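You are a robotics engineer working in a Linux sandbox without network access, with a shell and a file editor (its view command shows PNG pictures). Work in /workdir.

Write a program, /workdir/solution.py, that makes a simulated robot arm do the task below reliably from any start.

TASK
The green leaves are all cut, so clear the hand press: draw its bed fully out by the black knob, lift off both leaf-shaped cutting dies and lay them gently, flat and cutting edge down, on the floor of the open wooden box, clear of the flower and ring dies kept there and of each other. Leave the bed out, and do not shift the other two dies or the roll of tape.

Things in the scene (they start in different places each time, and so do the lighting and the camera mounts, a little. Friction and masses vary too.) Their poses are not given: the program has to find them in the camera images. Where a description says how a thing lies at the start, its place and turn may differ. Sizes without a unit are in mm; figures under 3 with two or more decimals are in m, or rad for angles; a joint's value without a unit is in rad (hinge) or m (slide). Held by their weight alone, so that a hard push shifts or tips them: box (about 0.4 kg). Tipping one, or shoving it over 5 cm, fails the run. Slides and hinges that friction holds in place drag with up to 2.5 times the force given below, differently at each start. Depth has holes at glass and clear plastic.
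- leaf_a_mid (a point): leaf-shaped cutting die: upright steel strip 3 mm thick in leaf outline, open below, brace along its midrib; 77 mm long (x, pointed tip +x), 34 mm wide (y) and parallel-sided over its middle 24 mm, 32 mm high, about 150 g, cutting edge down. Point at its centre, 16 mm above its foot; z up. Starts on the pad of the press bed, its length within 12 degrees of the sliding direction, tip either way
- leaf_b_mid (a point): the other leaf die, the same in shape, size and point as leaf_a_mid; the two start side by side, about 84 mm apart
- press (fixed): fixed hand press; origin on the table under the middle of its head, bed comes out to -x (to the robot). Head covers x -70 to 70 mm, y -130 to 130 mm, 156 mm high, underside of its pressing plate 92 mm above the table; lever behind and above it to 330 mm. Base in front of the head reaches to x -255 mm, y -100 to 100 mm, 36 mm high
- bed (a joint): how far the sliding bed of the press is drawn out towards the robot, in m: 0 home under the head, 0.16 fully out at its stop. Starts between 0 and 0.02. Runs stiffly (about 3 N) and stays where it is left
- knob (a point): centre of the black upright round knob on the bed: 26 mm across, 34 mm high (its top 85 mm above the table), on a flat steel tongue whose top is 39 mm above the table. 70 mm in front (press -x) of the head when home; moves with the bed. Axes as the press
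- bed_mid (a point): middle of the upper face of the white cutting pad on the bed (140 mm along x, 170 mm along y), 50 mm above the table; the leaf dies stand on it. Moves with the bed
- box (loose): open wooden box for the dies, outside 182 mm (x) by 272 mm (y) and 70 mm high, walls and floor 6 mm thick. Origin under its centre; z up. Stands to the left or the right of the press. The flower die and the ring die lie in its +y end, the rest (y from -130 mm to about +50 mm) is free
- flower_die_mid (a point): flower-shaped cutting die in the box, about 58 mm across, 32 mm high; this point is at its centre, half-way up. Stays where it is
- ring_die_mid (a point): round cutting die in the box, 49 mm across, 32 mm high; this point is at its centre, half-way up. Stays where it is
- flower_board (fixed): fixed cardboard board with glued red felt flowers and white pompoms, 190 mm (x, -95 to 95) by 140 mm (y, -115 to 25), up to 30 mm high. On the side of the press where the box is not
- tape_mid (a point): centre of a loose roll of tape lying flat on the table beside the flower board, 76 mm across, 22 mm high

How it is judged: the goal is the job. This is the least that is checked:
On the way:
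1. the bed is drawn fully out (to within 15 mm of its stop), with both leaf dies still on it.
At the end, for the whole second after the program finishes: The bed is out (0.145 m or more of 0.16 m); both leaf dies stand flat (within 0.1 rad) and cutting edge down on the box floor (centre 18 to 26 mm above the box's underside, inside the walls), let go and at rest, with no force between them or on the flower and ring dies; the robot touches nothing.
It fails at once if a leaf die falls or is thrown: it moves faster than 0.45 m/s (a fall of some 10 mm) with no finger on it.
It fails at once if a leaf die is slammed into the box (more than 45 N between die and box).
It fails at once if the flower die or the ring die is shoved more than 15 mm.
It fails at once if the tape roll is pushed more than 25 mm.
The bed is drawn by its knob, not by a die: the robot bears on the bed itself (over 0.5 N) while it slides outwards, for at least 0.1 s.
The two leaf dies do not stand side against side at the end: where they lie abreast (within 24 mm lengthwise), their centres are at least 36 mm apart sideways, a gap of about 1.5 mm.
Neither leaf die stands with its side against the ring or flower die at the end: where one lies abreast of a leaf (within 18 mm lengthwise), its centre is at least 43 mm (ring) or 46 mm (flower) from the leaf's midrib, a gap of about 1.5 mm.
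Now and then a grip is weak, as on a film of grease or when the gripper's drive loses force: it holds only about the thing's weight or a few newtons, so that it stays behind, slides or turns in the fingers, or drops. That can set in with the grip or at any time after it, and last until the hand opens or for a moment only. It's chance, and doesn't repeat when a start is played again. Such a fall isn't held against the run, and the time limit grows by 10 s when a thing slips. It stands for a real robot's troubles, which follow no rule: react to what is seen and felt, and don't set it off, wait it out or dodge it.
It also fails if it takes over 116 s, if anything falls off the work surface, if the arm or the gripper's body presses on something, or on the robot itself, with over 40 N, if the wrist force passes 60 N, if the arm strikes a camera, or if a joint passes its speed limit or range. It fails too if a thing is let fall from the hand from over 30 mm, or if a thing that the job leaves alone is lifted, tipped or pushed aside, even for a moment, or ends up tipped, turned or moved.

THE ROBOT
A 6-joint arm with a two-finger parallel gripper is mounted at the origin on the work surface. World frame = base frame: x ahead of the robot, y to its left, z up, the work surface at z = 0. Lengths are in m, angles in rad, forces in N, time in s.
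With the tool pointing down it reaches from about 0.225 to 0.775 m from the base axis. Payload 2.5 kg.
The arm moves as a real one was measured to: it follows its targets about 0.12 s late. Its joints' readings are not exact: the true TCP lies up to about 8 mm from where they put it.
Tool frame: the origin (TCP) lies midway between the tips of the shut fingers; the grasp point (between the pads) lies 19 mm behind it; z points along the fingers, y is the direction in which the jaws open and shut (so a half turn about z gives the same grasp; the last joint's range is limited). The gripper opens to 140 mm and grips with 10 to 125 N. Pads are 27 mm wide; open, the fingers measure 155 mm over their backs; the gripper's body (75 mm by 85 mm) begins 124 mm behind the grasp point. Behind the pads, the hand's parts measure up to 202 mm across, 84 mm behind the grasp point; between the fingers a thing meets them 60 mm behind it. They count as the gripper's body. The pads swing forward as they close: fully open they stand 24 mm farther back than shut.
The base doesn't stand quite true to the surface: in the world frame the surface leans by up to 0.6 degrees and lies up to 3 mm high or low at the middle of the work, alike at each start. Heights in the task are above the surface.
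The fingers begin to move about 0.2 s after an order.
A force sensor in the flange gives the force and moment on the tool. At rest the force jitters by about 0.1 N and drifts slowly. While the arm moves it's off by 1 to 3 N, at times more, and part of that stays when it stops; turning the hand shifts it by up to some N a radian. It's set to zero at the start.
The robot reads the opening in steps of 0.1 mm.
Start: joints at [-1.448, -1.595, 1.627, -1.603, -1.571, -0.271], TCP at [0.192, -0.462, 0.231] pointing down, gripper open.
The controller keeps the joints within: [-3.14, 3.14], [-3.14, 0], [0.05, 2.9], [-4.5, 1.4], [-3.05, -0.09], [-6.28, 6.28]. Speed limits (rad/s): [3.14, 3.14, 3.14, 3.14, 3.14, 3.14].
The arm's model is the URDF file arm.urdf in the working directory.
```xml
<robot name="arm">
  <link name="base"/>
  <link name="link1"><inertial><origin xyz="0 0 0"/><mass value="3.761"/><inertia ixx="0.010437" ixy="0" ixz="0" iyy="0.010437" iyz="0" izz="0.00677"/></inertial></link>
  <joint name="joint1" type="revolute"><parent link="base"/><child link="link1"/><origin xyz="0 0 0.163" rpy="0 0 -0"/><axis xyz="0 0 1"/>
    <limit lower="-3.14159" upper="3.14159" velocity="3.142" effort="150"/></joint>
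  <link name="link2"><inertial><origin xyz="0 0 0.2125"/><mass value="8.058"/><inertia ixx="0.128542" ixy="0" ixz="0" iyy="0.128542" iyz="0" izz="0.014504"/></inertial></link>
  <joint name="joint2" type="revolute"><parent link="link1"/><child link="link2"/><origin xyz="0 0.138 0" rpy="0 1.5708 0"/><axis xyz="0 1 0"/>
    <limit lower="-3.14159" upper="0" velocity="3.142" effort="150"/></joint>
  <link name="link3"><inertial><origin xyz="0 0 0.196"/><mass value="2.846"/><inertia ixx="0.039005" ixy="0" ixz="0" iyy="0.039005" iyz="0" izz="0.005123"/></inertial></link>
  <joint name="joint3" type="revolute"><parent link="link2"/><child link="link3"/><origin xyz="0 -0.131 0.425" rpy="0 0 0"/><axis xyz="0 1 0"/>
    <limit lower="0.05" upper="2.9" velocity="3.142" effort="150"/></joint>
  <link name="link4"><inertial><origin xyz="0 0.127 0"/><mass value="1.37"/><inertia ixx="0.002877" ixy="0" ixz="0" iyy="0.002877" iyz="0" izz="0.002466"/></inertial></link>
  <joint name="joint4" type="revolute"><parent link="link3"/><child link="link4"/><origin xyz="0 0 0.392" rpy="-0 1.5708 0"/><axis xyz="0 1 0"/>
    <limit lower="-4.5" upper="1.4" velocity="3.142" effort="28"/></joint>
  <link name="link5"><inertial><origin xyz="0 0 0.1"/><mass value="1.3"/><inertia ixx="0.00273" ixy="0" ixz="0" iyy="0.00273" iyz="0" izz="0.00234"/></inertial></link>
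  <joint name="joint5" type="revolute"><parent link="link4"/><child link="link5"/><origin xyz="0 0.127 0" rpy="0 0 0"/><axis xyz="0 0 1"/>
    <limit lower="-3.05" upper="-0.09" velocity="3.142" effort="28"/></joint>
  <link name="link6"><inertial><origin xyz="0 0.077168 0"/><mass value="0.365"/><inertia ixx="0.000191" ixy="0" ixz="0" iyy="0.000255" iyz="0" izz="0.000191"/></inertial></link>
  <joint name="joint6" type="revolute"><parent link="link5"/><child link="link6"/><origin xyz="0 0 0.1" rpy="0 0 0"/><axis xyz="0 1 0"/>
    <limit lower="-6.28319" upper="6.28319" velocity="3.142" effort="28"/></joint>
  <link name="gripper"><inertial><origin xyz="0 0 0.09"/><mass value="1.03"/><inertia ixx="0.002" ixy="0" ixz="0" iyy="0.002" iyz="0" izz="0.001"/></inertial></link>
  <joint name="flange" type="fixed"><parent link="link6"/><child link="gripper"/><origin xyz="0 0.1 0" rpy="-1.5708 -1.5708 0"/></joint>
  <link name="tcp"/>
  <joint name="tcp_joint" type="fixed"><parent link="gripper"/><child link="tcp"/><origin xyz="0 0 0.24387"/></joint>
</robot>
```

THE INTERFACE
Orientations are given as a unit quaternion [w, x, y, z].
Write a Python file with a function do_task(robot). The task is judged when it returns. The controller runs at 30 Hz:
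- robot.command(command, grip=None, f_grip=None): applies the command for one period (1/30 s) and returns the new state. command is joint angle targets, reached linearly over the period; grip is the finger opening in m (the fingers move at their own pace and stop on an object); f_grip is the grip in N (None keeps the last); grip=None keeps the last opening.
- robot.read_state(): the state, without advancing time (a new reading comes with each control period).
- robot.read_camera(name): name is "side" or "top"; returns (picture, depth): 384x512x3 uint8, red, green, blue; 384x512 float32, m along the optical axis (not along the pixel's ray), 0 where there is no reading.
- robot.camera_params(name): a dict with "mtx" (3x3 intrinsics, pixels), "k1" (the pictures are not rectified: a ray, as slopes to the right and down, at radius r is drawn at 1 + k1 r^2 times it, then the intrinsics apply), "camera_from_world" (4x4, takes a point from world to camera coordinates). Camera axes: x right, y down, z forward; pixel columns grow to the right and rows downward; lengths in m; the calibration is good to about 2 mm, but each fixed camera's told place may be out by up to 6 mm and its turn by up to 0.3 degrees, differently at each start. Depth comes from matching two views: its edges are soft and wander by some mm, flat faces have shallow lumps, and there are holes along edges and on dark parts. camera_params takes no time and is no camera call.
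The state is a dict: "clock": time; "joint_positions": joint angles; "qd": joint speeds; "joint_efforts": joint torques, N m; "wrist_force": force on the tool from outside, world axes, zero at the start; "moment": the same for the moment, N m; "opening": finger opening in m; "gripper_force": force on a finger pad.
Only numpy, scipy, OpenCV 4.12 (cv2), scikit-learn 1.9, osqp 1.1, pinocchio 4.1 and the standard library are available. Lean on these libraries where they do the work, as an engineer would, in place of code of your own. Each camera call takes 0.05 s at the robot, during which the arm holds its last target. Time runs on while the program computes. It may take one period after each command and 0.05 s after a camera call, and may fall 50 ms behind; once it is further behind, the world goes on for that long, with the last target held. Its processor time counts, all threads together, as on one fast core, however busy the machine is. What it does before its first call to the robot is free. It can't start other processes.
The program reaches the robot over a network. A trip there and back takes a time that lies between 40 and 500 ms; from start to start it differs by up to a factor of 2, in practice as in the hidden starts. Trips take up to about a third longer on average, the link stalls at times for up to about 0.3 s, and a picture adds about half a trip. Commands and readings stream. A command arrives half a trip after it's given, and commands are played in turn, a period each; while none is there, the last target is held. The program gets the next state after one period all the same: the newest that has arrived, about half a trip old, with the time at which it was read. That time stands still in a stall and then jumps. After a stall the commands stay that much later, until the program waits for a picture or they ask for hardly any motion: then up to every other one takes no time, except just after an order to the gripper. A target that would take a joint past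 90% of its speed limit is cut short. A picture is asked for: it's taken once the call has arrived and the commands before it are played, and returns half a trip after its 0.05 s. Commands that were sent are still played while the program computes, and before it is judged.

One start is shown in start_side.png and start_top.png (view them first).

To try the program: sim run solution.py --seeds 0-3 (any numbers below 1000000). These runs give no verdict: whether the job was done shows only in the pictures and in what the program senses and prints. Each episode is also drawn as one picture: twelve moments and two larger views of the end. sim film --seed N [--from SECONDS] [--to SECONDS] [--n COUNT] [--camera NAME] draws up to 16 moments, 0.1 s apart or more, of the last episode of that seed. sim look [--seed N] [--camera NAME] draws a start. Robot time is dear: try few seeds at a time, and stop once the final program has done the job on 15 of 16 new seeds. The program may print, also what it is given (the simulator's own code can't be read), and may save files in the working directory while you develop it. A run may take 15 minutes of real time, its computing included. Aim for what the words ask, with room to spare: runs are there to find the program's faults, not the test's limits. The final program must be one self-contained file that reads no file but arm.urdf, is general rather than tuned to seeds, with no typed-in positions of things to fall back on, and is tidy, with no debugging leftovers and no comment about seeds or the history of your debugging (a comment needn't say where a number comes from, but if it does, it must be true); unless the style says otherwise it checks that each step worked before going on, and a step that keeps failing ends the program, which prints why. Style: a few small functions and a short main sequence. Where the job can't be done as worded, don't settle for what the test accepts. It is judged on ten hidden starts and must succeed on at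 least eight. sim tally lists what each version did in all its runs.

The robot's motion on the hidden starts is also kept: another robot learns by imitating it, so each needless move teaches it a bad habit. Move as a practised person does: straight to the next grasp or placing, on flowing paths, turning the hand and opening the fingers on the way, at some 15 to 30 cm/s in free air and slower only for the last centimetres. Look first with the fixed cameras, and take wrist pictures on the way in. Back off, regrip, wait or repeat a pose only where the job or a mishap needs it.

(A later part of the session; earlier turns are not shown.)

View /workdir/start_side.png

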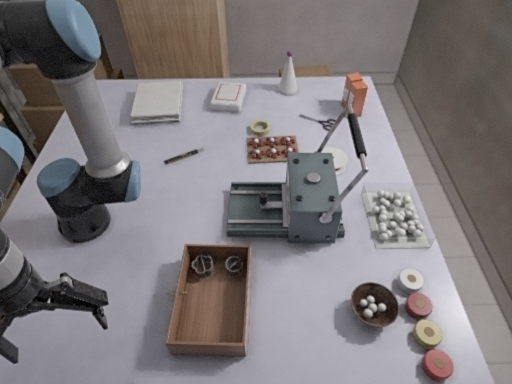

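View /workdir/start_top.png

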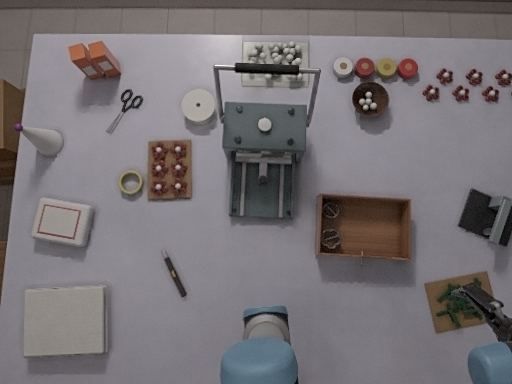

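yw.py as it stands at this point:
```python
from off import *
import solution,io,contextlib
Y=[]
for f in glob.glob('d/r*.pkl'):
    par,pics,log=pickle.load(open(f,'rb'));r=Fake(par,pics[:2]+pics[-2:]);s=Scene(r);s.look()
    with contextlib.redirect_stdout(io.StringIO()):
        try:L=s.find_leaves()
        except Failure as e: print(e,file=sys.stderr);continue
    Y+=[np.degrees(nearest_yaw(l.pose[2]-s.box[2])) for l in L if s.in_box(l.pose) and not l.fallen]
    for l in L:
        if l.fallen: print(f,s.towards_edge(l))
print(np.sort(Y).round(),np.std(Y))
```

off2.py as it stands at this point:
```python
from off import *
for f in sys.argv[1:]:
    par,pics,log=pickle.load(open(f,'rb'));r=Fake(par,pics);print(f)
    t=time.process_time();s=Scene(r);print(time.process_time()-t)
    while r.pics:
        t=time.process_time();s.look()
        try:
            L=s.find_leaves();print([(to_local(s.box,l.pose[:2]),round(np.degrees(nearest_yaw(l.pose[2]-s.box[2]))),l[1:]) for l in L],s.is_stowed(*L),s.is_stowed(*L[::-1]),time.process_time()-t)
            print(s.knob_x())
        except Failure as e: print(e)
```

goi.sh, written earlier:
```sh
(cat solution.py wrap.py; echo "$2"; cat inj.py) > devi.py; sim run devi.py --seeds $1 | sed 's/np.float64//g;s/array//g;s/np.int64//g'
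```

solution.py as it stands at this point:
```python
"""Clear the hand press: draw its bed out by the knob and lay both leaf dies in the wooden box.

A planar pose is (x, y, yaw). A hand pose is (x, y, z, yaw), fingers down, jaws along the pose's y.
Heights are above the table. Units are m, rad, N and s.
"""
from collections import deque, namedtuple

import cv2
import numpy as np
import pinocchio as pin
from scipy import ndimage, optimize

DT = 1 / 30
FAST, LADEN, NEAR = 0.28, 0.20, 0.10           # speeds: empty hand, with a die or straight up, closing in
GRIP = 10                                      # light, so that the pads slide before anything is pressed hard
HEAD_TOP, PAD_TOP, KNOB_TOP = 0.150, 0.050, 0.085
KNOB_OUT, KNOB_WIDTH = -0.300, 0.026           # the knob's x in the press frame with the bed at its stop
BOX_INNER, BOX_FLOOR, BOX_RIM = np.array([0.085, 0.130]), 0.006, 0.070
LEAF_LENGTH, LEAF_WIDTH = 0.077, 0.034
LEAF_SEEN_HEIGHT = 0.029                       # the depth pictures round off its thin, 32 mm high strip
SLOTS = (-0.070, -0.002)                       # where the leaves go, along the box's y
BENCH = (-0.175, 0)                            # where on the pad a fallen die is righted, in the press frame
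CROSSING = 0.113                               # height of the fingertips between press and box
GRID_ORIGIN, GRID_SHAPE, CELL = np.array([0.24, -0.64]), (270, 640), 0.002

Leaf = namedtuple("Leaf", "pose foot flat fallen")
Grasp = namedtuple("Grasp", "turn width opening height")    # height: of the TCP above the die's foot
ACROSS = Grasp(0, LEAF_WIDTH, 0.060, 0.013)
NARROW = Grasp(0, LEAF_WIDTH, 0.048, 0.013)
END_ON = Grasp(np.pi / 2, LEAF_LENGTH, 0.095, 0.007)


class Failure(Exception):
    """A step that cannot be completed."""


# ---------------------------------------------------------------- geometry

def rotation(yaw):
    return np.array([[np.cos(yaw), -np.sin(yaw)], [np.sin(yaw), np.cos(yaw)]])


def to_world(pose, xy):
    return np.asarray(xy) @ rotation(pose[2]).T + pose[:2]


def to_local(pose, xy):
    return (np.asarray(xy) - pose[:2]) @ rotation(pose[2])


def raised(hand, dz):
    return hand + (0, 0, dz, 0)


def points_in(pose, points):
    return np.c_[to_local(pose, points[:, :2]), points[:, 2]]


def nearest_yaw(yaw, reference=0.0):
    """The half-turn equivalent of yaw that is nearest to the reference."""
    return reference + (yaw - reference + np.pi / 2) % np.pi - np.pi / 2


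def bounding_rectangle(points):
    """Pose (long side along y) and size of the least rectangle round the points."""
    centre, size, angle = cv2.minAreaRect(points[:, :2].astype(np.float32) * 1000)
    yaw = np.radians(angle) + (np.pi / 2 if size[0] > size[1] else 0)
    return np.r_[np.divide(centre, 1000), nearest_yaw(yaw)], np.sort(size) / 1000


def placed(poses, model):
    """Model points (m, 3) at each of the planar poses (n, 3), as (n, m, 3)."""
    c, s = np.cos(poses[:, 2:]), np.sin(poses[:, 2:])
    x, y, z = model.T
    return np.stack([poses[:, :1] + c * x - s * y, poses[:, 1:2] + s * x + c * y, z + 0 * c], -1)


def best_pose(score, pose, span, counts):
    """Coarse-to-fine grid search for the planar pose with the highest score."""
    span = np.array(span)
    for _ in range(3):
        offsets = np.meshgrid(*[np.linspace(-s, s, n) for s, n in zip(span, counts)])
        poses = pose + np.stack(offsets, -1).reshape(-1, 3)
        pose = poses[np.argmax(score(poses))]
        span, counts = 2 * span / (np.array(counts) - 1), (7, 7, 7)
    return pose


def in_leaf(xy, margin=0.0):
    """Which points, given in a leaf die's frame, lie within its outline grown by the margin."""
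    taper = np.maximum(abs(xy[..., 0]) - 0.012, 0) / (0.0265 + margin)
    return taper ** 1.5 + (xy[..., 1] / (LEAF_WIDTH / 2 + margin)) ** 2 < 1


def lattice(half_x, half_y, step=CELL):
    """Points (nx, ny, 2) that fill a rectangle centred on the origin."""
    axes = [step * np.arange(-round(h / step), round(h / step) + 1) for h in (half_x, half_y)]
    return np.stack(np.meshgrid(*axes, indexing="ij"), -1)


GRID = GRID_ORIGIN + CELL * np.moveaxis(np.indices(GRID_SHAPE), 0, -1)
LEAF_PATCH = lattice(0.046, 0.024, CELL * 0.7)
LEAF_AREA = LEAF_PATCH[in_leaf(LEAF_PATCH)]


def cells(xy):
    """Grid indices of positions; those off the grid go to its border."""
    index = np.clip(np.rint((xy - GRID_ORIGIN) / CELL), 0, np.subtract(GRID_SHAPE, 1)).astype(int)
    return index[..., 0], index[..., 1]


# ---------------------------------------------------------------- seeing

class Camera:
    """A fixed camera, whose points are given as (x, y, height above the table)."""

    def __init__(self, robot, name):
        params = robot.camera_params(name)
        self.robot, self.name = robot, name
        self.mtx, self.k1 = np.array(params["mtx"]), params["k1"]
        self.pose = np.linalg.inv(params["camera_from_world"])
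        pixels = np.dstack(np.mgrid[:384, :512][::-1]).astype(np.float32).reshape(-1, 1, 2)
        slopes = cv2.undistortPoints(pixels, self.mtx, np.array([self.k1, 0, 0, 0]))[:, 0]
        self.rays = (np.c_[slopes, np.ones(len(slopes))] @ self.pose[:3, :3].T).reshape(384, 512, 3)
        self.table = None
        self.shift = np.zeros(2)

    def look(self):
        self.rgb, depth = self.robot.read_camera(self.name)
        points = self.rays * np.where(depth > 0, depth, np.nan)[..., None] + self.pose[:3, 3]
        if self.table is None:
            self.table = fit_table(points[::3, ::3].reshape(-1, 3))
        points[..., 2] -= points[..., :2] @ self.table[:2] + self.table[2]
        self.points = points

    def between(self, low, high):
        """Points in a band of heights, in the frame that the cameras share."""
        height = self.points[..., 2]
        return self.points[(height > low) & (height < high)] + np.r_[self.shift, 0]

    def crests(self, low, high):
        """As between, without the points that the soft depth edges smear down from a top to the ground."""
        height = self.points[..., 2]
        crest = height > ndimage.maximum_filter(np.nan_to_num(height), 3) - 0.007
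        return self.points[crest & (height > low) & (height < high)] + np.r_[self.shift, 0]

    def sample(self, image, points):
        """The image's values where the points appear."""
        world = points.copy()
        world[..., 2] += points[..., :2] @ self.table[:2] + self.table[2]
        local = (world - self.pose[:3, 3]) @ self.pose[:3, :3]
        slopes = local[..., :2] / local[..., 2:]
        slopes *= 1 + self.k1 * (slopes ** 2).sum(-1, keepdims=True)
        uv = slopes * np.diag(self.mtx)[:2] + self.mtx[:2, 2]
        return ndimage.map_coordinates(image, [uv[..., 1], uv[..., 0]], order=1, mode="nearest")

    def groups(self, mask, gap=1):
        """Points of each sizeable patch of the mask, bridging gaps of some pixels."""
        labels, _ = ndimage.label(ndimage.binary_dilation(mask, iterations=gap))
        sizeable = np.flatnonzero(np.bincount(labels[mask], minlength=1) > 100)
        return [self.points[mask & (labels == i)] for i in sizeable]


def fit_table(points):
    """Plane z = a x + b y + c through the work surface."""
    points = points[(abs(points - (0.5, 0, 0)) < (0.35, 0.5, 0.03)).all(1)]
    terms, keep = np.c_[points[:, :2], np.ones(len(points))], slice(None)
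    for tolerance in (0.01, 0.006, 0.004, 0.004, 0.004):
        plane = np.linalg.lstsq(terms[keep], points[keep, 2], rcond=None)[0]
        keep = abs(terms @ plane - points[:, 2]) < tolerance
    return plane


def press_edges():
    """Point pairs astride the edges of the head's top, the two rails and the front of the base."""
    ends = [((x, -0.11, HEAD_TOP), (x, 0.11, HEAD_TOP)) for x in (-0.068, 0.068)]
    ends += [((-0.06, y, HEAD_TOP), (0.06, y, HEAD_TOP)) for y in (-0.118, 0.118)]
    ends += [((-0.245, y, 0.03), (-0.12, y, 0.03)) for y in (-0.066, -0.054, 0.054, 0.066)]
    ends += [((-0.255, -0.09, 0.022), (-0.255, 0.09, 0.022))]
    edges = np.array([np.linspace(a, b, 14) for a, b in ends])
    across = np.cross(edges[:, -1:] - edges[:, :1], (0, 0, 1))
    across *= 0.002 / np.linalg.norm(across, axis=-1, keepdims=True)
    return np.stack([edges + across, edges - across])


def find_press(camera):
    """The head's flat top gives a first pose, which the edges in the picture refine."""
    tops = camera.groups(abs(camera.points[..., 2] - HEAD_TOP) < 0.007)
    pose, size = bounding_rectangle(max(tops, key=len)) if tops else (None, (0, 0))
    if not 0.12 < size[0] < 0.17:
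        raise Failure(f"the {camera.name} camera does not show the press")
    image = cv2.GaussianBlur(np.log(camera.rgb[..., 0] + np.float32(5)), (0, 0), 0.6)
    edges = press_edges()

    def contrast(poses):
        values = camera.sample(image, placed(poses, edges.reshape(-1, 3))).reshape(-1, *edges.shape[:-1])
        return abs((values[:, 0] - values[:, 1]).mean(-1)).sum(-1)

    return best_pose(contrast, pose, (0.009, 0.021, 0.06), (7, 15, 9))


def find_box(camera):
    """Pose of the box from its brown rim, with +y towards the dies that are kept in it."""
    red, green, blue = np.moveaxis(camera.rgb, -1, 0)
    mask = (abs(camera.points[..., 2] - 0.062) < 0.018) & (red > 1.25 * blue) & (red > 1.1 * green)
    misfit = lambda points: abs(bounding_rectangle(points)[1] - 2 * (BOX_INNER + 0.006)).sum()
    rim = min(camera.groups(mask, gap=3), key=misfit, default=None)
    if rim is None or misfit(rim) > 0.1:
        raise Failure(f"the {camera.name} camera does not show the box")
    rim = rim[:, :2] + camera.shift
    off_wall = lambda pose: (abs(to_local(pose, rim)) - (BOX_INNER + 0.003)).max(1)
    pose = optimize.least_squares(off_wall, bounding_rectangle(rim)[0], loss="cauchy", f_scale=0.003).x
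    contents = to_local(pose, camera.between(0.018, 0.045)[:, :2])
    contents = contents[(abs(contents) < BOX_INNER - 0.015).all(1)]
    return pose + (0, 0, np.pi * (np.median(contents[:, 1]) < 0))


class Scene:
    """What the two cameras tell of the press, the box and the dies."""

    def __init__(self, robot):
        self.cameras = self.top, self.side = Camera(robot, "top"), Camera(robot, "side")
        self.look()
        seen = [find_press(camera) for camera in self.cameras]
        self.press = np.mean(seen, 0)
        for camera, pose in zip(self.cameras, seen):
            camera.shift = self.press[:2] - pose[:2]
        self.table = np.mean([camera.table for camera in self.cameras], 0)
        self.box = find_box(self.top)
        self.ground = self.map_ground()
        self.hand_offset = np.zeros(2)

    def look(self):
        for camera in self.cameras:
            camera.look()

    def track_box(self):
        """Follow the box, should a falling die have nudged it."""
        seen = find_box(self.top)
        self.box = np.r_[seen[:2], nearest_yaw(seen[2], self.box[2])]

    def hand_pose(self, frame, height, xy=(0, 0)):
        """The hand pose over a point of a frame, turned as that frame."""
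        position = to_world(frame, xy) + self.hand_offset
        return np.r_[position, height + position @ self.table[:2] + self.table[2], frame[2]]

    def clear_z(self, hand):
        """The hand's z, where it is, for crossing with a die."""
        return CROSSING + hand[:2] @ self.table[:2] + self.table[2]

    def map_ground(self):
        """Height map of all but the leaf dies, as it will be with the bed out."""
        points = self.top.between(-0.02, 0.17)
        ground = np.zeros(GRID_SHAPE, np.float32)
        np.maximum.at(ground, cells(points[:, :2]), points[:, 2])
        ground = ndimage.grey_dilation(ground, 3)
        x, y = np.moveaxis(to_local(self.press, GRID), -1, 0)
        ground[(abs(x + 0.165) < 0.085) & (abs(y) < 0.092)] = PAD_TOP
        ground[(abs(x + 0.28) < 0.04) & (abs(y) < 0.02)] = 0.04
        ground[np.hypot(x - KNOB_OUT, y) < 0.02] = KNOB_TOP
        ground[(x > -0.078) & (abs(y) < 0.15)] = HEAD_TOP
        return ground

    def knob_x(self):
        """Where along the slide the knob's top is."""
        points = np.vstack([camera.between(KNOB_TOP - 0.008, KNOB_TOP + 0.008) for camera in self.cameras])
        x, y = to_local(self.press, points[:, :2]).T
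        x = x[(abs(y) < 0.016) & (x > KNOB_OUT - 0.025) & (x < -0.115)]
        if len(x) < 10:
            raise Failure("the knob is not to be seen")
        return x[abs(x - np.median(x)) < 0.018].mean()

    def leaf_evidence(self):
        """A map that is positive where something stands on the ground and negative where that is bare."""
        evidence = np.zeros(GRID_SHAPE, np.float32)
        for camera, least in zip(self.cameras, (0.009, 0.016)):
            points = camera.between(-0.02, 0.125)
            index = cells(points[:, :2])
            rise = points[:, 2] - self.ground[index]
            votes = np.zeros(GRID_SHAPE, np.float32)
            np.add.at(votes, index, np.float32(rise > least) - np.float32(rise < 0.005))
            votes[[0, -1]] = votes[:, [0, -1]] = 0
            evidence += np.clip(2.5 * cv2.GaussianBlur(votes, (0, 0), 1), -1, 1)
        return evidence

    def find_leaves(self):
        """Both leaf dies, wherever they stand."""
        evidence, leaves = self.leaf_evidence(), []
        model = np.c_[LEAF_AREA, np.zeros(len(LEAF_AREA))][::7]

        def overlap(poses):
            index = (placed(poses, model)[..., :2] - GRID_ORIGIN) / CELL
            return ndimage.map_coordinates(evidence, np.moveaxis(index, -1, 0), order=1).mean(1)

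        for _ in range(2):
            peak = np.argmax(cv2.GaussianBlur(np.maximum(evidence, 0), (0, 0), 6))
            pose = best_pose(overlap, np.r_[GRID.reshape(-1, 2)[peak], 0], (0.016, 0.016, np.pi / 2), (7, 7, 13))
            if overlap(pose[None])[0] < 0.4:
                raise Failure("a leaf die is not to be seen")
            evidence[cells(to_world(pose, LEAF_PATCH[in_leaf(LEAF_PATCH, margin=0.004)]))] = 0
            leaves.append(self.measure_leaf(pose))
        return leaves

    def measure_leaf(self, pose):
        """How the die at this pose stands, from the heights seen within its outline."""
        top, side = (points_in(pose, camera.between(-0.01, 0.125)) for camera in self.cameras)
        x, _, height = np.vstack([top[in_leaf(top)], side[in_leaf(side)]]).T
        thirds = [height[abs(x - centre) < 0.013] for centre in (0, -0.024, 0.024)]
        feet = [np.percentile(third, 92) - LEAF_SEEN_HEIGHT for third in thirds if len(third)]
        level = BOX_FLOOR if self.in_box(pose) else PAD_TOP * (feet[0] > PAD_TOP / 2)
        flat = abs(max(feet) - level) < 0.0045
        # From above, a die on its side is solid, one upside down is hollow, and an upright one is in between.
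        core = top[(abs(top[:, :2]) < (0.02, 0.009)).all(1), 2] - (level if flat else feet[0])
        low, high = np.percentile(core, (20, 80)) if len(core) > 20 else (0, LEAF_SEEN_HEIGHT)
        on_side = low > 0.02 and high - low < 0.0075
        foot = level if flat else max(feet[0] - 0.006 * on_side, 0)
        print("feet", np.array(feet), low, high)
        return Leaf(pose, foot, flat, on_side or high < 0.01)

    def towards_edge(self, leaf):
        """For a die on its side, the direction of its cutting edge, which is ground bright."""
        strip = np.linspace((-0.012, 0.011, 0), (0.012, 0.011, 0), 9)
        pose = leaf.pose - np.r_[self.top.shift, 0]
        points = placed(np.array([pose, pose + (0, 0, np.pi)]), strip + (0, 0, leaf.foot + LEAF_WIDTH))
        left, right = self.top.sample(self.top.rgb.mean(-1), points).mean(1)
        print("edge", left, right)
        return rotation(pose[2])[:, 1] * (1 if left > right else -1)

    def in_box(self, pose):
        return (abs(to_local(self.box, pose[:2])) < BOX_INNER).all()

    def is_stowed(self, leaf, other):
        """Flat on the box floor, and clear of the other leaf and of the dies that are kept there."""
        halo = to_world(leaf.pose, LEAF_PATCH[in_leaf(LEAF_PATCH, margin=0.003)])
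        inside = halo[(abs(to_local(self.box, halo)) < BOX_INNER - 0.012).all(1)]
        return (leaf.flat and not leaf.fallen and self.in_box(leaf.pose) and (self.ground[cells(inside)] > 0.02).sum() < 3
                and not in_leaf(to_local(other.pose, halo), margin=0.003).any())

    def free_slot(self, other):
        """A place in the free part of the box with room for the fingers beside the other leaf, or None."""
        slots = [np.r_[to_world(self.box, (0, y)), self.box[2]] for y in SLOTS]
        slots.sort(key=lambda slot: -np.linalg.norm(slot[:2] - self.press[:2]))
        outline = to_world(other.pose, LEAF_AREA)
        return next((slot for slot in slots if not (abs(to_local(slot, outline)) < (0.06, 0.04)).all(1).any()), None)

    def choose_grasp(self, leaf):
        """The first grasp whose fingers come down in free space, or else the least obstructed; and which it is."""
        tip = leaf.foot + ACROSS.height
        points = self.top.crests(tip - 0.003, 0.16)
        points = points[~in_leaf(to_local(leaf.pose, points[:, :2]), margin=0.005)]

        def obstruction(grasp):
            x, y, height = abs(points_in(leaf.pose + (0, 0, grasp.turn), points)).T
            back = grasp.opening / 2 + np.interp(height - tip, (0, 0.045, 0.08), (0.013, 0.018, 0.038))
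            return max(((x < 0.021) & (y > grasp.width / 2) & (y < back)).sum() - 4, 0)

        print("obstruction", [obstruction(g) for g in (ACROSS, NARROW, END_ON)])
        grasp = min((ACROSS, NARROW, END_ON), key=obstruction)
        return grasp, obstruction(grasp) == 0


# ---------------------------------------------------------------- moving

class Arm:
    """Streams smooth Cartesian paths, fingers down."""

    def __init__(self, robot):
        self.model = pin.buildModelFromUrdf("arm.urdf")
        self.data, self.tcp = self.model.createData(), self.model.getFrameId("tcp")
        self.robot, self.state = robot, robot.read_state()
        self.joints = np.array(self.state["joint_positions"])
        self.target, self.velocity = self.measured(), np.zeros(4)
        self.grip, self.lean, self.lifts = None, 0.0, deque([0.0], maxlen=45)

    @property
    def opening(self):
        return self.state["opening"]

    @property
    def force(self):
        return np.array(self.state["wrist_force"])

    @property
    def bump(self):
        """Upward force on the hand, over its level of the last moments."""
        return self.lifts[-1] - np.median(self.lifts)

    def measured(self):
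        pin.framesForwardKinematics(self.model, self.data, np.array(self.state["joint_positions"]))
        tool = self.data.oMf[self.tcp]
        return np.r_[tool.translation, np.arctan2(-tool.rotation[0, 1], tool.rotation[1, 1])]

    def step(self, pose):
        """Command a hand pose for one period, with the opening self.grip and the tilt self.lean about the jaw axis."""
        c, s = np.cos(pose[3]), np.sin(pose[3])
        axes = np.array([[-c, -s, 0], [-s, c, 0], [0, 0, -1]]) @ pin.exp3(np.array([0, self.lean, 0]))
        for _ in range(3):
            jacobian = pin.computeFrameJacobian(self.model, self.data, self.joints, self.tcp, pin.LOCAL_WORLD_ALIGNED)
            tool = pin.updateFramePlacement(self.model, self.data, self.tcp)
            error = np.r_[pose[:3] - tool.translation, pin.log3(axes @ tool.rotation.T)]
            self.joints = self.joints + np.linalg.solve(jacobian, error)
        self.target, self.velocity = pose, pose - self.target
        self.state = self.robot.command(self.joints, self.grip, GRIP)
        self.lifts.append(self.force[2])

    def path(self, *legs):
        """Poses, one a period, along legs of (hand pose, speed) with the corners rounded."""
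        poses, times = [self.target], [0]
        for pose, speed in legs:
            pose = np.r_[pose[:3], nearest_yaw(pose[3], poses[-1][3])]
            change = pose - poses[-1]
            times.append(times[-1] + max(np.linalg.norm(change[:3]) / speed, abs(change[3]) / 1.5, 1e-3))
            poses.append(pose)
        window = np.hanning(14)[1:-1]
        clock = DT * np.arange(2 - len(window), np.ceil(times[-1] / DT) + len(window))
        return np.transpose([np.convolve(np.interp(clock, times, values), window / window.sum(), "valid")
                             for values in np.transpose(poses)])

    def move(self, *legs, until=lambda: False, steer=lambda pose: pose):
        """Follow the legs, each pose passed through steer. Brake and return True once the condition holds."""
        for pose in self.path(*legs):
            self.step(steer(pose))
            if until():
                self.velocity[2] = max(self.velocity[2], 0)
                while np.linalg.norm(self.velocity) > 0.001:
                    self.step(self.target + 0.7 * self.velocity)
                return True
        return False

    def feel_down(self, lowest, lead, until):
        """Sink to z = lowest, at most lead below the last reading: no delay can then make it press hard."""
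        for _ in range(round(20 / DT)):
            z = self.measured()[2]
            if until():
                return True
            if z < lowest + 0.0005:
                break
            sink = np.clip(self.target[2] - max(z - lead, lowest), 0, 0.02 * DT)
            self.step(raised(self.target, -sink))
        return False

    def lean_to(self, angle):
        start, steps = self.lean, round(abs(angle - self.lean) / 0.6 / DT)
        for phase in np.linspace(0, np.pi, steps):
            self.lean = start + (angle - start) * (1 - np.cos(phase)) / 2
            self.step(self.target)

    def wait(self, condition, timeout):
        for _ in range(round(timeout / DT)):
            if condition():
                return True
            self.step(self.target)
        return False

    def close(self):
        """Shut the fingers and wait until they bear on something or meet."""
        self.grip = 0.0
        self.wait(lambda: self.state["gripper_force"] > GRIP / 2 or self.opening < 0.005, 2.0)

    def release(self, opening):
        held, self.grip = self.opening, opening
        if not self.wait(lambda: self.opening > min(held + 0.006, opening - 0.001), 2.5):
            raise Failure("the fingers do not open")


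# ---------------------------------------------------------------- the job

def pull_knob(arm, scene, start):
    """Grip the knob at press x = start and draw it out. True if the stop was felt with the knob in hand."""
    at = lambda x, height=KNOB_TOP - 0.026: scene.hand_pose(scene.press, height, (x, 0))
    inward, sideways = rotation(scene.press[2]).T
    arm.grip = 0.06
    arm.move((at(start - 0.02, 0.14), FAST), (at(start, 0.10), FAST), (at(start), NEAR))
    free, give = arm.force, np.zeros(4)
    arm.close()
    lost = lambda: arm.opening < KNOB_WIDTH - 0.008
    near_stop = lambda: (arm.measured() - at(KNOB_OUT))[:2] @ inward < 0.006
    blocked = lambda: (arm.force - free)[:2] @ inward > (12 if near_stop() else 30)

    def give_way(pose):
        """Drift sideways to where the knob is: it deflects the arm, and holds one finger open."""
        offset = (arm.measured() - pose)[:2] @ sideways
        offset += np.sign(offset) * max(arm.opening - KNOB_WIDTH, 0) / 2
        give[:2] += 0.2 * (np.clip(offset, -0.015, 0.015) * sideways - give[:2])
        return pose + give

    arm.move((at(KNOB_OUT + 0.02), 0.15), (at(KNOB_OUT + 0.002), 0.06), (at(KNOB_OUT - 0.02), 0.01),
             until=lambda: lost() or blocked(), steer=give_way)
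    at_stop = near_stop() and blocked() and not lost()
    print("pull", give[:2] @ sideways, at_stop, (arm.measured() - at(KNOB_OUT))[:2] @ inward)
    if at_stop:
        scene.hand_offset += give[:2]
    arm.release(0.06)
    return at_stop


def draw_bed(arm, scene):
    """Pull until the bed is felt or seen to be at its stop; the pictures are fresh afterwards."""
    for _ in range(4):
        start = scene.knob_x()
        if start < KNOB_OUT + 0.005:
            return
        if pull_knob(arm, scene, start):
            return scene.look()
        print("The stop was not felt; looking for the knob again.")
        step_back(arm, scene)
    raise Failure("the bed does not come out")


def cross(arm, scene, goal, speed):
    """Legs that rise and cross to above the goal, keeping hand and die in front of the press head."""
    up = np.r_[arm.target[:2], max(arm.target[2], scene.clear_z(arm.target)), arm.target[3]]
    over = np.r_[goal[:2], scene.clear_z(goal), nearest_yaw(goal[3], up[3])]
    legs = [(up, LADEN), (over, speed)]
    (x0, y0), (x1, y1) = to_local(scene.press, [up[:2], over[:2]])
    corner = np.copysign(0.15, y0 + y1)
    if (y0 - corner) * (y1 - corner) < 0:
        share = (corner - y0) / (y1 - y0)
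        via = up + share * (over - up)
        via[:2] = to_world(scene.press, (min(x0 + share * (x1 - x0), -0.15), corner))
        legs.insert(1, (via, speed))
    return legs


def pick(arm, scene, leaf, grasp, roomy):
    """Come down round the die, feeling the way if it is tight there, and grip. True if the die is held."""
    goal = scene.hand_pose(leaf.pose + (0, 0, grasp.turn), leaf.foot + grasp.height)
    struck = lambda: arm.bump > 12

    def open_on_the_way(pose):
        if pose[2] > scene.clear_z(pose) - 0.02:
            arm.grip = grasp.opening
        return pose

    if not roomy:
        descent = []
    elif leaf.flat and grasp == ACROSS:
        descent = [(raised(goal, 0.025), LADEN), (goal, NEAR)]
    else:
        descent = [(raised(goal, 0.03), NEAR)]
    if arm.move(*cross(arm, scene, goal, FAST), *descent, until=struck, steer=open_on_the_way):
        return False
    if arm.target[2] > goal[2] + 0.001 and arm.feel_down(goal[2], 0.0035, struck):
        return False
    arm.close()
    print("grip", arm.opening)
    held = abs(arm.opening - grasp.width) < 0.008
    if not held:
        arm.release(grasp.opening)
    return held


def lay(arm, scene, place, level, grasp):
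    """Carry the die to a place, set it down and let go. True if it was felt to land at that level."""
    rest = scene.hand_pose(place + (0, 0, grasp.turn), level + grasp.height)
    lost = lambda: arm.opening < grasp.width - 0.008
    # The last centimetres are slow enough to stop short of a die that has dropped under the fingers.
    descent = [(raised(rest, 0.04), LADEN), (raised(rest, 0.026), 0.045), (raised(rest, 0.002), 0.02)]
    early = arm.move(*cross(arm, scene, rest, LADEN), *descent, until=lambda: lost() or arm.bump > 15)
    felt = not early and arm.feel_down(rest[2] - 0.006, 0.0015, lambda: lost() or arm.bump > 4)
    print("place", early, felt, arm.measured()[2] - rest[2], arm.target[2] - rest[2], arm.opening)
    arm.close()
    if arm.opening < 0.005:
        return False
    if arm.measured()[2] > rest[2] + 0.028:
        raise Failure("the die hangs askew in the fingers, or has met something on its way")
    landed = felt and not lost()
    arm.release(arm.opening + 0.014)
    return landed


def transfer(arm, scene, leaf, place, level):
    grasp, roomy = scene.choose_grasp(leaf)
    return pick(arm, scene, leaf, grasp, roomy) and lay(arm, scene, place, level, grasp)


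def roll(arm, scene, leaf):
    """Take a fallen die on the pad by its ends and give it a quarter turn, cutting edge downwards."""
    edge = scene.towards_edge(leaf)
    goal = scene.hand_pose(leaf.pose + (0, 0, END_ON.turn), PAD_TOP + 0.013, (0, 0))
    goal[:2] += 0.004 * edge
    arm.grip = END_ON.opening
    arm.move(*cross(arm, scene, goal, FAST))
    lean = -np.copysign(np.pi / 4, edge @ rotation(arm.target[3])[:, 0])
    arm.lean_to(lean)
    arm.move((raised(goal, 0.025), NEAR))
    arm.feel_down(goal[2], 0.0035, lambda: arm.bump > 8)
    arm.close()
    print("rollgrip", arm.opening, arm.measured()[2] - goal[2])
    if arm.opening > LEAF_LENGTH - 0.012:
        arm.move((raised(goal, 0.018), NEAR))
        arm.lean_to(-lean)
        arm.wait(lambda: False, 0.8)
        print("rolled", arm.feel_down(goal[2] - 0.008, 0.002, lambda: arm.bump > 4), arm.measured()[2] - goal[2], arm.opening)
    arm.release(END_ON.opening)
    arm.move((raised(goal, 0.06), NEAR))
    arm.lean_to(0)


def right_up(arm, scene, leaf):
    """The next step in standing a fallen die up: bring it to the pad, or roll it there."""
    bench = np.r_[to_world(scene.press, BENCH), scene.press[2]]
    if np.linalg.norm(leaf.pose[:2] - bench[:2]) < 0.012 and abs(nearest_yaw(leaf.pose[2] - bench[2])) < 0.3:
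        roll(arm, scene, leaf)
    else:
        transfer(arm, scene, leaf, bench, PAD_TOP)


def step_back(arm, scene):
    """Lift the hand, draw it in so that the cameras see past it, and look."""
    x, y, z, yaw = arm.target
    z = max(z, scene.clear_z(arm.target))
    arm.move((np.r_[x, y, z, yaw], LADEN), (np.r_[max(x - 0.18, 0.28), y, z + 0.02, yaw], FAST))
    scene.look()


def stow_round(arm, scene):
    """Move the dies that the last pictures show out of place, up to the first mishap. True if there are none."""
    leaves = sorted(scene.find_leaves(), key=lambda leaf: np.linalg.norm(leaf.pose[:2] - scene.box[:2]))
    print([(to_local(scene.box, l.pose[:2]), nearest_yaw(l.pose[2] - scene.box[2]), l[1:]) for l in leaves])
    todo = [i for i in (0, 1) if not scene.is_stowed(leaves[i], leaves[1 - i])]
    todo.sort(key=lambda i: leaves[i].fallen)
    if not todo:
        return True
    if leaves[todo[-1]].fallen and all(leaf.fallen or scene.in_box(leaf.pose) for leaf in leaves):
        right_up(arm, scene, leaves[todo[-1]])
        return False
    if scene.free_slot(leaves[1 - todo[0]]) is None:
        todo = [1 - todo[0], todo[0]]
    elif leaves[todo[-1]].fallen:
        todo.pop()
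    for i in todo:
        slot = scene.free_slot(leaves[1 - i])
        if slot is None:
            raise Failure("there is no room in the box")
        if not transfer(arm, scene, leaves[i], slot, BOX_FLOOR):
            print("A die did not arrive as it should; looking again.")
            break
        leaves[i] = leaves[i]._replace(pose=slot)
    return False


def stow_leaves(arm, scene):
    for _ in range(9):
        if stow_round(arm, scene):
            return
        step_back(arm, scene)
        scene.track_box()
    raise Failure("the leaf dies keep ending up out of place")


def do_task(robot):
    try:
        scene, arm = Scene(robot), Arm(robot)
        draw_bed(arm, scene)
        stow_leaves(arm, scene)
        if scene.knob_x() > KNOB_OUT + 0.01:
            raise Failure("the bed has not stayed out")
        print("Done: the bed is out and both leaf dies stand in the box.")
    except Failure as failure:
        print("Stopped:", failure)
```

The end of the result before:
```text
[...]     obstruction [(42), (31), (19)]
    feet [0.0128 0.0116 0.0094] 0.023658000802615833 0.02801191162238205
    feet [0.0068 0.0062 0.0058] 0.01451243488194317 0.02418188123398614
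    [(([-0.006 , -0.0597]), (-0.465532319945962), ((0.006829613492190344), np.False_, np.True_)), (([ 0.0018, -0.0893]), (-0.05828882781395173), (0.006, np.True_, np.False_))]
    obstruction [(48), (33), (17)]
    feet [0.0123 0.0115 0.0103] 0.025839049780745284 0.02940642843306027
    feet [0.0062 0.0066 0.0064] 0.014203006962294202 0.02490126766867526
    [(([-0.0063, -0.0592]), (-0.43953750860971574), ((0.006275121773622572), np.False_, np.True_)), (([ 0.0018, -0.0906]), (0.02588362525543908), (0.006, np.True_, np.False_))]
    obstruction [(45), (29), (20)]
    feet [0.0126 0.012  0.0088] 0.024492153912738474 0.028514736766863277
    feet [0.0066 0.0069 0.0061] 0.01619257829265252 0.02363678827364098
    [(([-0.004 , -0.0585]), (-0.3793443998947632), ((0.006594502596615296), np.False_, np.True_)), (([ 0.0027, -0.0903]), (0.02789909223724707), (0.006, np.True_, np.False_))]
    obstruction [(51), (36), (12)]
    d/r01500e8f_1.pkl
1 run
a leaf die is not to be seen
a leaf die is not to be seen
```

```bash
cd /workdir; python3 - <<'E'
s=open('solution.py').read()
def rep(a,b):
    global s
    assert s.count(a)==1,(s.count(a),a)
    s=s.replace(a,b)
rep("0.095, 0.007)","0.095, 0.002)")
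rep("LEAF_AREA = LEAF_PATCH[in_leaf(LEAF_PATCH)]\n","LEAF_AREA = LEAF_PATCH[in_leaf(LEAF_PATCH)]\nLEAF_HALO = LEAF_PATCH[in_leaf(LEAF_PATCH, 0.007) & ~in_leaf(LEAF_PATCH, 0.002)]\n")
a=s.index('    def find_leaves');b=s.index('    def measure_leaf')
s=s[:a]+'''    def find_leaves(self):
        """Both leaf dies, wherever they stand. The first is fitted twice, in case the two touch."""
        evidence, pose, fits = self.leaf_evidence(), None, []
        for _ in range(3):
            rest = evidence.copy()
            if pose is not None:
                rest[cells(to_world(pose, LEAF_AREA))] = -1
            pose, quality = fit_leaf(rest)
            fits.append((pose, quality))
        print("fits", [f[1] for f in fits])
        if min(quality for _, quality in fits[1:]) < 0.45:
            raise Failure("a leaf die is not to be seen")
        return [self.measure_leaf(pose) for pose, _ in fits[1:]]

'''+s[b:]
rep('''class Scene:''','''def fit_leaf(evidence):
    """The pose at which a leaf's outline best parts raised from bare ground in the map, and its score."""
    def mean_over(area, poses):
        index = (placed(poses, np.c_[area, np.zeros(len(area))])[..., :2] - GRID_ORIGIN) / CELL
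        return ndimage.map_coordinates(evidence, np.moveaxis(index, -1, 0), order=1).mean(1)

    score = lambda poses: mean_over(LEAF_AREA[::7], poses) - 0.4 * mean_over(LEAF_HALO[::5], poses)
    peak = GRID.reshape(-1, 2)[np.argmax(cv2.GaussianBlur(np.maximum(evidence, 0), (0, 0), 6))]
    pose = best_pose(score, np.r_[peak, 0], (0.016, 0.016, np.pi / 2), (7, 7, 13))
    return pose, score(pose[None])[0]


class Scene:''')
a=s.index('def right_up');b=s.index('def step_back')
s=s[:a]+s[b:]
rep('''def transfer(arm, scene, leaf, place, level):
    grasp, roomy = scene.choose_grasp(leaf)
    return pick(arm, scene, leaf, grasp, roomy) and lay(arm, scene, place, level, grasp)


''','')
rep('''    if arm.opening > LEAF_LENGTH - 0.012:
''','''    held = arm.opening > LEAF_LENGTH - 0.012
    if held:
''')
rep('''    arm.lean_to(0)
''','''    arm.lean_to(0)
    return held
''')
rep(", PAD_TOP + 0.013, (0, 0))",", PAD_TOP + 0.013)")
a=s.index('def stow_round');b=s.index('def do_task')
s=s[:a]+'''def plan_moves(scene, leaves):
    """The moves (die, place, level) to make before looking again. A fallen die goes to the pad once that is free."""
    leaves = sorted(leaves, key=lambda leaf: (leaf.fallen, np.linalg.norm(leaf.pose[:2] - scene.box[:2])))
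    print([(to_local(scene.box, l.pose[:2]), nearest_yaw(l.pose[2] - scene.box[2]), l[1:]) for l in leaves])
    if leaves[1].fallen and (leaves[0].fallen or scene.in_box(leaves[0].pose)):
        return [(leaves[1], scene.bench, PAD_TOP)]
    todo = [i for i in (0, 1) if not (leaves[i].fallen or scene.is_stowed(leaves[i], leaves[1 - i]))]
    if todo and scene.free_slot(leaves[1 - todo[0]]) is None:
        todo = [1 - todo[0], todo[0]]
    moves = []
    for i in todo:
        slot = scene.free_slot(leaves[1 - i])
        if slot is None:
            raise Failure("there is no room in the box")
        moves.append((leaves[i], slot, BOX_FLOOR))
        leaves[i] = leaves[i]._replace(pose=slot)
    return moves


def make_move(arm, scene, leaf, place, level):
    """Take a die to its place, or roll it if it lies fallen on the pad already. True if that went well."""
    if leaf.fallen and level == PAD_TOP and np.linalg.norm(leaf.pose[:2] - place[:2]) < 0.012:
        return roll(arm, scene, leaf)
    grasp, roomy = scene.choose_grasp(leaf)
    return pick(arm, scene, leaf, grasp, roomy) and lay(arm, scene, place, level, grasp)


def stow_leaves(arm, scene):
    """Move dies and look, until the pictures show both standing clear in the box."""
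    mishaps = 0
    while moves := plan_moves(scene, scene.find_leaves()):
        if mishaps > 4 or arm.state["clock"] > LATEST_START:
            raise Failure("the leaf dies keep ending up out of place")
        if not all(make_move(arm, scene, *move) for move in moves):
            print("A die did not arrive as it should; looking again.")
            mishaps += 1
        step_back(arm, scene)
        scene.track_box()


'''+s[b:]
rep("GRID_ORIGIN, GRID_SHAPE, CELL =","LATEST_START = 100                             # no further round of moves is begun after this time\nGRID_ORIGIN, GRID_SHAPE, CELL =")
rep("        self.ground = self.map_ground()\n","        self.bench = np.r_[to_world(self.press, BENCH), self.press[2]]\n        self.ground = self.map_ground()\n")
rep("return (leaf.flat and not leaf.fallen and self.in_box","return (leaf.flat and self.in_box")
open('solution.py','w').write(s)
E
python3 yw.py; OMP_NUM_THREADS=1 OPENBLAS_NUM_THREADS=1 python3 off2.py d/r01500e8f_1.pkl d/r01500e8f_0.pkl d/r034085a7_0.pkl d/r02d7316a_0.pkl | grep -v '^feet'| sed 's/np.float64//g;s/array//g;s/np.float32//g' | cut -c1-200
```

```text
edge 76.4297714904094 30.692185293835752
d/r034085a7_0.pkl [0.3145 0.9492]
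edge 110.15839031766609 98.43349936634101
d/r01bbe6ed_0.pkl [-0.  1.]
edge 105.53674785073866 75.93234567180536
d/r01500e8f_1.pkl [-0.0291  0.9996]
[-6. -4. -4. -3. -3. -3. -3. -2. -2. -2. -2. -2. -2. -1. -1. -0. -0. -0. -0. -0. -0.  0.  0.  1.  1.  1.  2.  2.  2.  2.  2.  2.  3.  3.  3.  3.  4.  4.  4.  5.  6.  6.  7.  8. 10.] 3.329361757374503
d/r01500e8f_1.pkl
0.2542838009999999
fits [(1.7160925), (1.6218815), (1.7160925)]
[(([0.0698, 0.3893]), -3, ((0.05), np.True_, np.False_)), (([0.054 , 0.3063]), -7, ((0.05), np.True_, np.False_))] False False 0.1747820739999999
-0.2942080984665398
fits [(1.6497395), (1.4185932), (1.8074151)]
[(([-0.0029, -0.085 ]), 0, (0.006, np.True_, np.False_)), (([ 0.0033, -0.0508]), 0, ((0.013630016701347513), np.False_, np.False_))] False False 0.16923668600000008
-0.29947245579910536
fits [(1.6535293), (1.5420277), (1.8319124)]
[(([-0.0006, -0.0894]), 0, (0.006, np.True_, np.False_)), (([-0.0064, -0.0546]), -10, ((0.007337607097368375), np.False_, np.True_))] False False 0.19241985800000005
-0.2990754172209222
fits [(1.6063995), (1.488698), (1.8075074)]
[(([ 0.0008, -0.0884]), 2, (0.006, np.True_, np.False_)), (([-0.0074, -0.0538]), -2, ((0.006501698965591796), np.False_, np.True_))] False False 0.170573356
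-0.29953700284714796
fits [(1.7023299), (1.6120691), (1.903599)]
[(([ 0.0009, -0.0882]), 2, (0.006, np.True_, np.False_)), (([-0.0082, -0.0529]), -5, ((0.006972346834371522), np.False_, np.True_))] False False 0.15749940400000018
-0.2996604294025376
fits [(1.6388962), (1.6278862), (1.8234105)]
[(([ 0.0003, -0.089 ]), 3, (0.006, np.True_, np.False_)), (([-0.0069, -0.0539]), -3, ((0.006907160711015605), np.False_, np.True_))] False False 0.16868473399999995
-0.29961209103823405
fits [(1.682949), (1.5239245), (1.8495644)]
[(([ 0.0022, -0.0898]), 0, (0.006, np.True_, np.False_)), (([-0.0078, -0.0543]), -7, ((0.0068827087807418145), np.False_, np.True_))] False False 0.18017936300000015
-0.29956888009118293
fits [(1.6935089), (1.6410362), (1.8545856)]
[(([ 0.0011, -0.0891]), 5, (0.006, np.True_, np.False_)), (([-0.0064, -0.0552]), -5, ((0.006280158278969857), np.False_, np.True_))] False False 0.16715439200000004
-0.2999239170155015
fits [(1.6614102), (1.5364239), (1.8283675)]
[(([ 0.0008, -0.0896]), 3, (0.006, np.True_, np.False_)), (([-0.0071, -0.0551]), -7, ((0.006610100630636691), np.False_, np.True_))] False False 0.196306678
-0.29873268758146604
d/r01500e8f_0.pkl
0.20602620400000005
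fits [(1.7596502), (1.5608494), (1.7596502)]
[(([0.0686, 0.3899]), -3, ((0.05), np.True_, np.False_)), (([0.0535, 0.3066]), -7, ((0.05), np.True_, np.False_))] False False 0.15377899699999986
-0.29664946762846206
fits [(1.7123591), (1.5435905), (1.8145113)]
[(([-0.0031, -0.0748]), 2, (0.006, np.True_, np.False_)), (([-0.005 , -0.0416]), 5, ((0.005904856845474498), np.False_, np.True_))] False False 0.14691221600000004
-0.29871483580154035
fits [(1.6757021), (0.2533905), (1.6757021)]
a leaf die is not to be seen
d/r034085a7_0.pkl
0.22338669200000005
fits [(1.4556466), (1.5161248), (1.4556466)]
[(([ 0.0051, -0.3394]), -3, ((0.05), np.True_, np.False_)), (([-0.0126, -0.2512]), -15, ((0.05), np.True_, np.False_))] False False 0.22907916199999967
-0.295526404993315
fits [(1.2204881), (0.69405216), (1.2204881)]
[(([ 0.0016, -0.1596]), -23, (0, np.False_, np.True_)), (([0.0035, 0.0029]), 0, (0.006, np.True_, np.False_))] False True 0.2695683739999999
-0.2996739467188992
d/r02d7316a_0.pkl
0.4018902929999997
fits [(1.7864543), (1.565655), (1.7864543)]
[(([0.1083, 0.3368]), -20, ((0.05), np.True_, np.False_)), (([0.1203, 0.2511]), -2, ((0.05), np.True_, np.False_))] False False 0.2541621670000005
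-0.2919034817370313
fits [(1.8005888), (1.5943745), (1.8005888)]
[(([0.1068, 0.3382]), -25, ((0.05), np.True_, np.False_)), (([ 0.041 , -0.0169]), 38, ((0.006658910847524202), np.False_, np.True_))] False False 0.243527834
-0.2975589336857731
fits [(1.851491), (1.7101542), (1.851491)]
[(([ 0.0007, -0.006 ]), 3, (0.006, np.True_, np.False_)), (([ 0.0046, -0.0747]), -2, ((0.007125713824470097), np.False_, np.True_))] True False 0.2566337919999997
-0.2975315878191649
fits [(1.7180012), (0.021861076), (1.7180012)]
a leaf die is not to be seen
a leaf die is not to be seen
a leaf die is not to be seen
```

```bash
cd /workdir; python3 - <<'E'
s=open('solution.py').read()
a=s.index('        # From above, a die on its side');b=s.index('    def towards_edge')
s=s[:a]+'''        # From above, a die on its side is solid, one upside down is hollow, and an upright one is in between.
        core = top[(abs(top[:, :2]) < (0.018, 0.007)).all(1), 2]
        low, high = np.percentile(core, (30, 80)) if len(core) > 15 else (0, np.inf)
        on_side = low > max(level + 0.026, feet[0] + 0.02)
        foot = level if flat else max(feet[0] - 0.006 * on_side, 0)
        print("feet", np.array(feet), low - level, high - foot)
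        return Leaf(pose, foot, flat, on_side or high < foot + 0.01)

'''+s[b:]
open('solution.py','w').write(s)
E
OMP_NUM_THREADS=1 OPENBLAS_NUM_THREADS=1 python3 off2.py d/r*.pkl > o.txt;  python3 - <<'E'
import re,numpy as np
np.set_printoptions(precision=4,suppress=True,linewidth=200)
R=[[float(x) for x in re.findall(r'-?\d+\.?\d*(?:e-?\d+)?',l)] for l in open('/workdir/o.txt') if l.startswith('feet')]
R=np.array([r for r in R if len(r)==5]);print(len(R))
print(np.sort(R[:,3])[-32:]);print(np.sort(R[:,4])[:10])
E
bash goi.sh 12-13 "SALT=0;WHICH=[2,3];WHEN=(1.3,2.3);DUR=4" | cut -c1-220| grep -v -E 'drawn|fits|feet'; bash goi.sh 34 "SALT=1;WHICH=[2,3];WHEN=(1.1,3.6);DUR=4" | cut -c1-220| grep -v -E 'drawn|fits|feet'
```

```text
148
[0.0178 0.0178 0.0179 0.0179 0.0184 0.0184 0.0185 0.0186 0.0188 0.0192 0.0196 0.0199 0.0199 0.0203 0.0208 0.0301 0.0302 0.0311 0.0314 0.0317 0.0318 0.032  0.032  0.0321 0.0322 0.0324 0.0324 0.0326
 0.0329 0.033  0.033  0.0331]
[0.0066 0.016  0.0177 0.0179 0.0187 0.0188 0.0189 0.0189 0.019  0.019 ]
seed 12: ran (36.06 s, 0.75 s of it while the program computed)
  peaks (forces smoothed over 0.04 s; joint_speed as a share of its limit): {'wrist_N': 21.04, 'joint_speed': 0.24}
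  printed:
    INJECT 3 1.9
    pull -0.0009200775518562191 True -0.00045666840022850786
    [(([0.0159, 0.4578]), (0.32799240379438843), ((0.05), np.True_, np.False_)), (([-0.0152,  0.5341]), (-0.02107344660447752), ((0.05), np.True_, np.False_))]
    obstruction [0, 0, (58)]
    grip 0.034177
    place False True 0.0003616049135201048 -0.0011158033701577103 0.034177
    obstruction [0, 0, (1)]
    grip 0.033891000000000004
    place True False 0.0955763728940114 0.09540467102225271 0.0
    A die did not arrive as it should; looking again.
    [(([-0.0026, -0.0715]), (-0.017433125444939357), (0.006, np.True_, np.False_)), (([-0.0078,  0.3139]), (-0.017433125444939357), ((0.0), np.True_, np.False_))]
    obstruction [0, 0, 0]
    grip 0.033462
    place False True -0.00012412994162118267 -0.0014217292506904337 0.033462
    [(([-0.0042, -0.0049]), (-0.0435350250462645), (0.006, np.True_, np.False_)), (([-0.0033, -0.0715]), (0.014642616686879828), (0.006, np.True_, np.False_))]
    Done: the bed is out and both leaf dies stand in the box.
    d/r01bbe6ed_1.pkl
seed 13: ran (90.36 s, 1.03 s of it while the program computed)
  peaks (forces smoothed over 0.04 s; joint_speed as a share of its limit): {'wrist_N': 21.06, 'joint_speed': 0.44}
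  printed:
    INJECT 2 2.0
    pull 0.0005159943982672546 True 0.0009514909081688903
    [(([0.1172, 0.2519]), (-0.01757103869049681), ((0.05), np.True_, np.False_)), (([0.1052, 0.3373]), (-0.33754806822279093), ((0.05), np.True_, np.False_))]
    obstruction [0, 0, (47)]
    grip 0.033605
    place True False 0.09414844329970665 0.09128452511529517 0.0
    A die did not arrive as it should; looking again.
    [(([0.1068, 0.3377]), (-0.2841446807344752), ((0.05), np.True_, np.False_)), (([ 0.0432, -0.0305]), (0.2103652739972517), ((0.007417753765144803), np.False_, np.True_))]
    obstruction [0, 0, (15)]
    grip 0.031174
    place False True 0.0014865252600071016 0.0002050573432064301 0.031174
    obstruction [0, 0, 0]
    grip 0.033319
    place False True 0.00037291178003422826 -0.0011031712698536048 0.033319
    [(([-0.0026, -0.0048]), (-0.08253396717627748), (0.006, np.True_, np.False_)), (([ 0.001 , -0.0729]), (0.00473249542343912), ((0.007979784534156176), np.False_, np.True_))]
    obstruction [0, 0, 0]
    grip 0.031174
    place True False 0.002689939700307259 0.04696401531962159 0.0
    A die did not arrive as it should; looking again.
    [(([-0.004 , -0.0047]), (-0.08280161908125638), (0.006, np.True_, np.False_)), (([ 0.0004, -0.0748]), (-0.02462397734811206), ((0.00833990621969802), np.False_, np.True_))]
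    obstruction [0, 0, 0]
    grip 0.031174
    place False True 0.0023541104958794967 0.0008980618858247247 0.031174
    [(([-0.0024, -0.0049]), (-0.11060955569368214), (0.006, np.True_, np.False_)), (([0.0972, 0.2928]), (-0.13969837656025463), ((0.05014434695377217), np.False_, np.True_))]
    edge 141.4630141798553 86.98088109255208
    rollgrip 0.073216 4.880651847830042e-05
    rolled False -0.007564414068352565 0.073216
    [(([-0.0029, -0.0046]), (-0.0840530452657704), (0.006, np.True_, np.False_)), (([0.0995, 0.2929]), (-0.2585859704652034), ((0.05), np.True_, np.False_))]
    obstruction [0, 0, 0]
    grip 0.034892
    place False True 0.000305206301907647 -0.00114187890412034 0.034892
    [(([-0.0027, -0.0055]), (-0.05194221556688672), (0.006, np.True_, np.False_)), (([ 0.0005, -0.0722]), (0.06441306789940171), (0.006, np.True_, np.False_))]
    Done: the bed is out and both leaf dies stand in the box.
    d/r02d7316a_1.pkl
2 run
seed 34: ran (26.18 s, 0.38 s of it while the program computed)
  peaks (forces smoothed over 0.04 s; joint_speed as a share of its limit): {'wrist_N': 19.65, 'joint_speed': 0.23}
  printed:
    INJECT 3 2.9
    pull 0.0016774068892671755 True 0.0003682669924145085
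    [(([0.0557, 0.3059]), (-0.12343439974379411), ((0.05), np.True_, np.False_)), (([0.0718, 0.3888]), (-0.0070791162775056815), ((0.05), np.True_, np.False_))]
    obstruction [0, 0, 0]
    grip 0.033462
    place False True -0.000890732181917096 -0.002365248683947715 0.033462
    obstruction [0, 0, 0]
    grip 0.033748
    place True False 0.05680441315334995 0.026844563342952092 0.01144
    A die did not arrive as it should; looking again.
    [(([-0.0112, -0.0119]), (-0.004355393609031699), (0.006, np.True_, np.False_)), (([-0.0029, -0.0733]), (0.024733427257540574), (0.006, np.True_, np.False_))]
    Done: the bed is out and both leaf dies stand in the box.
    d/r01500e8f_2.pkl
1 run
```

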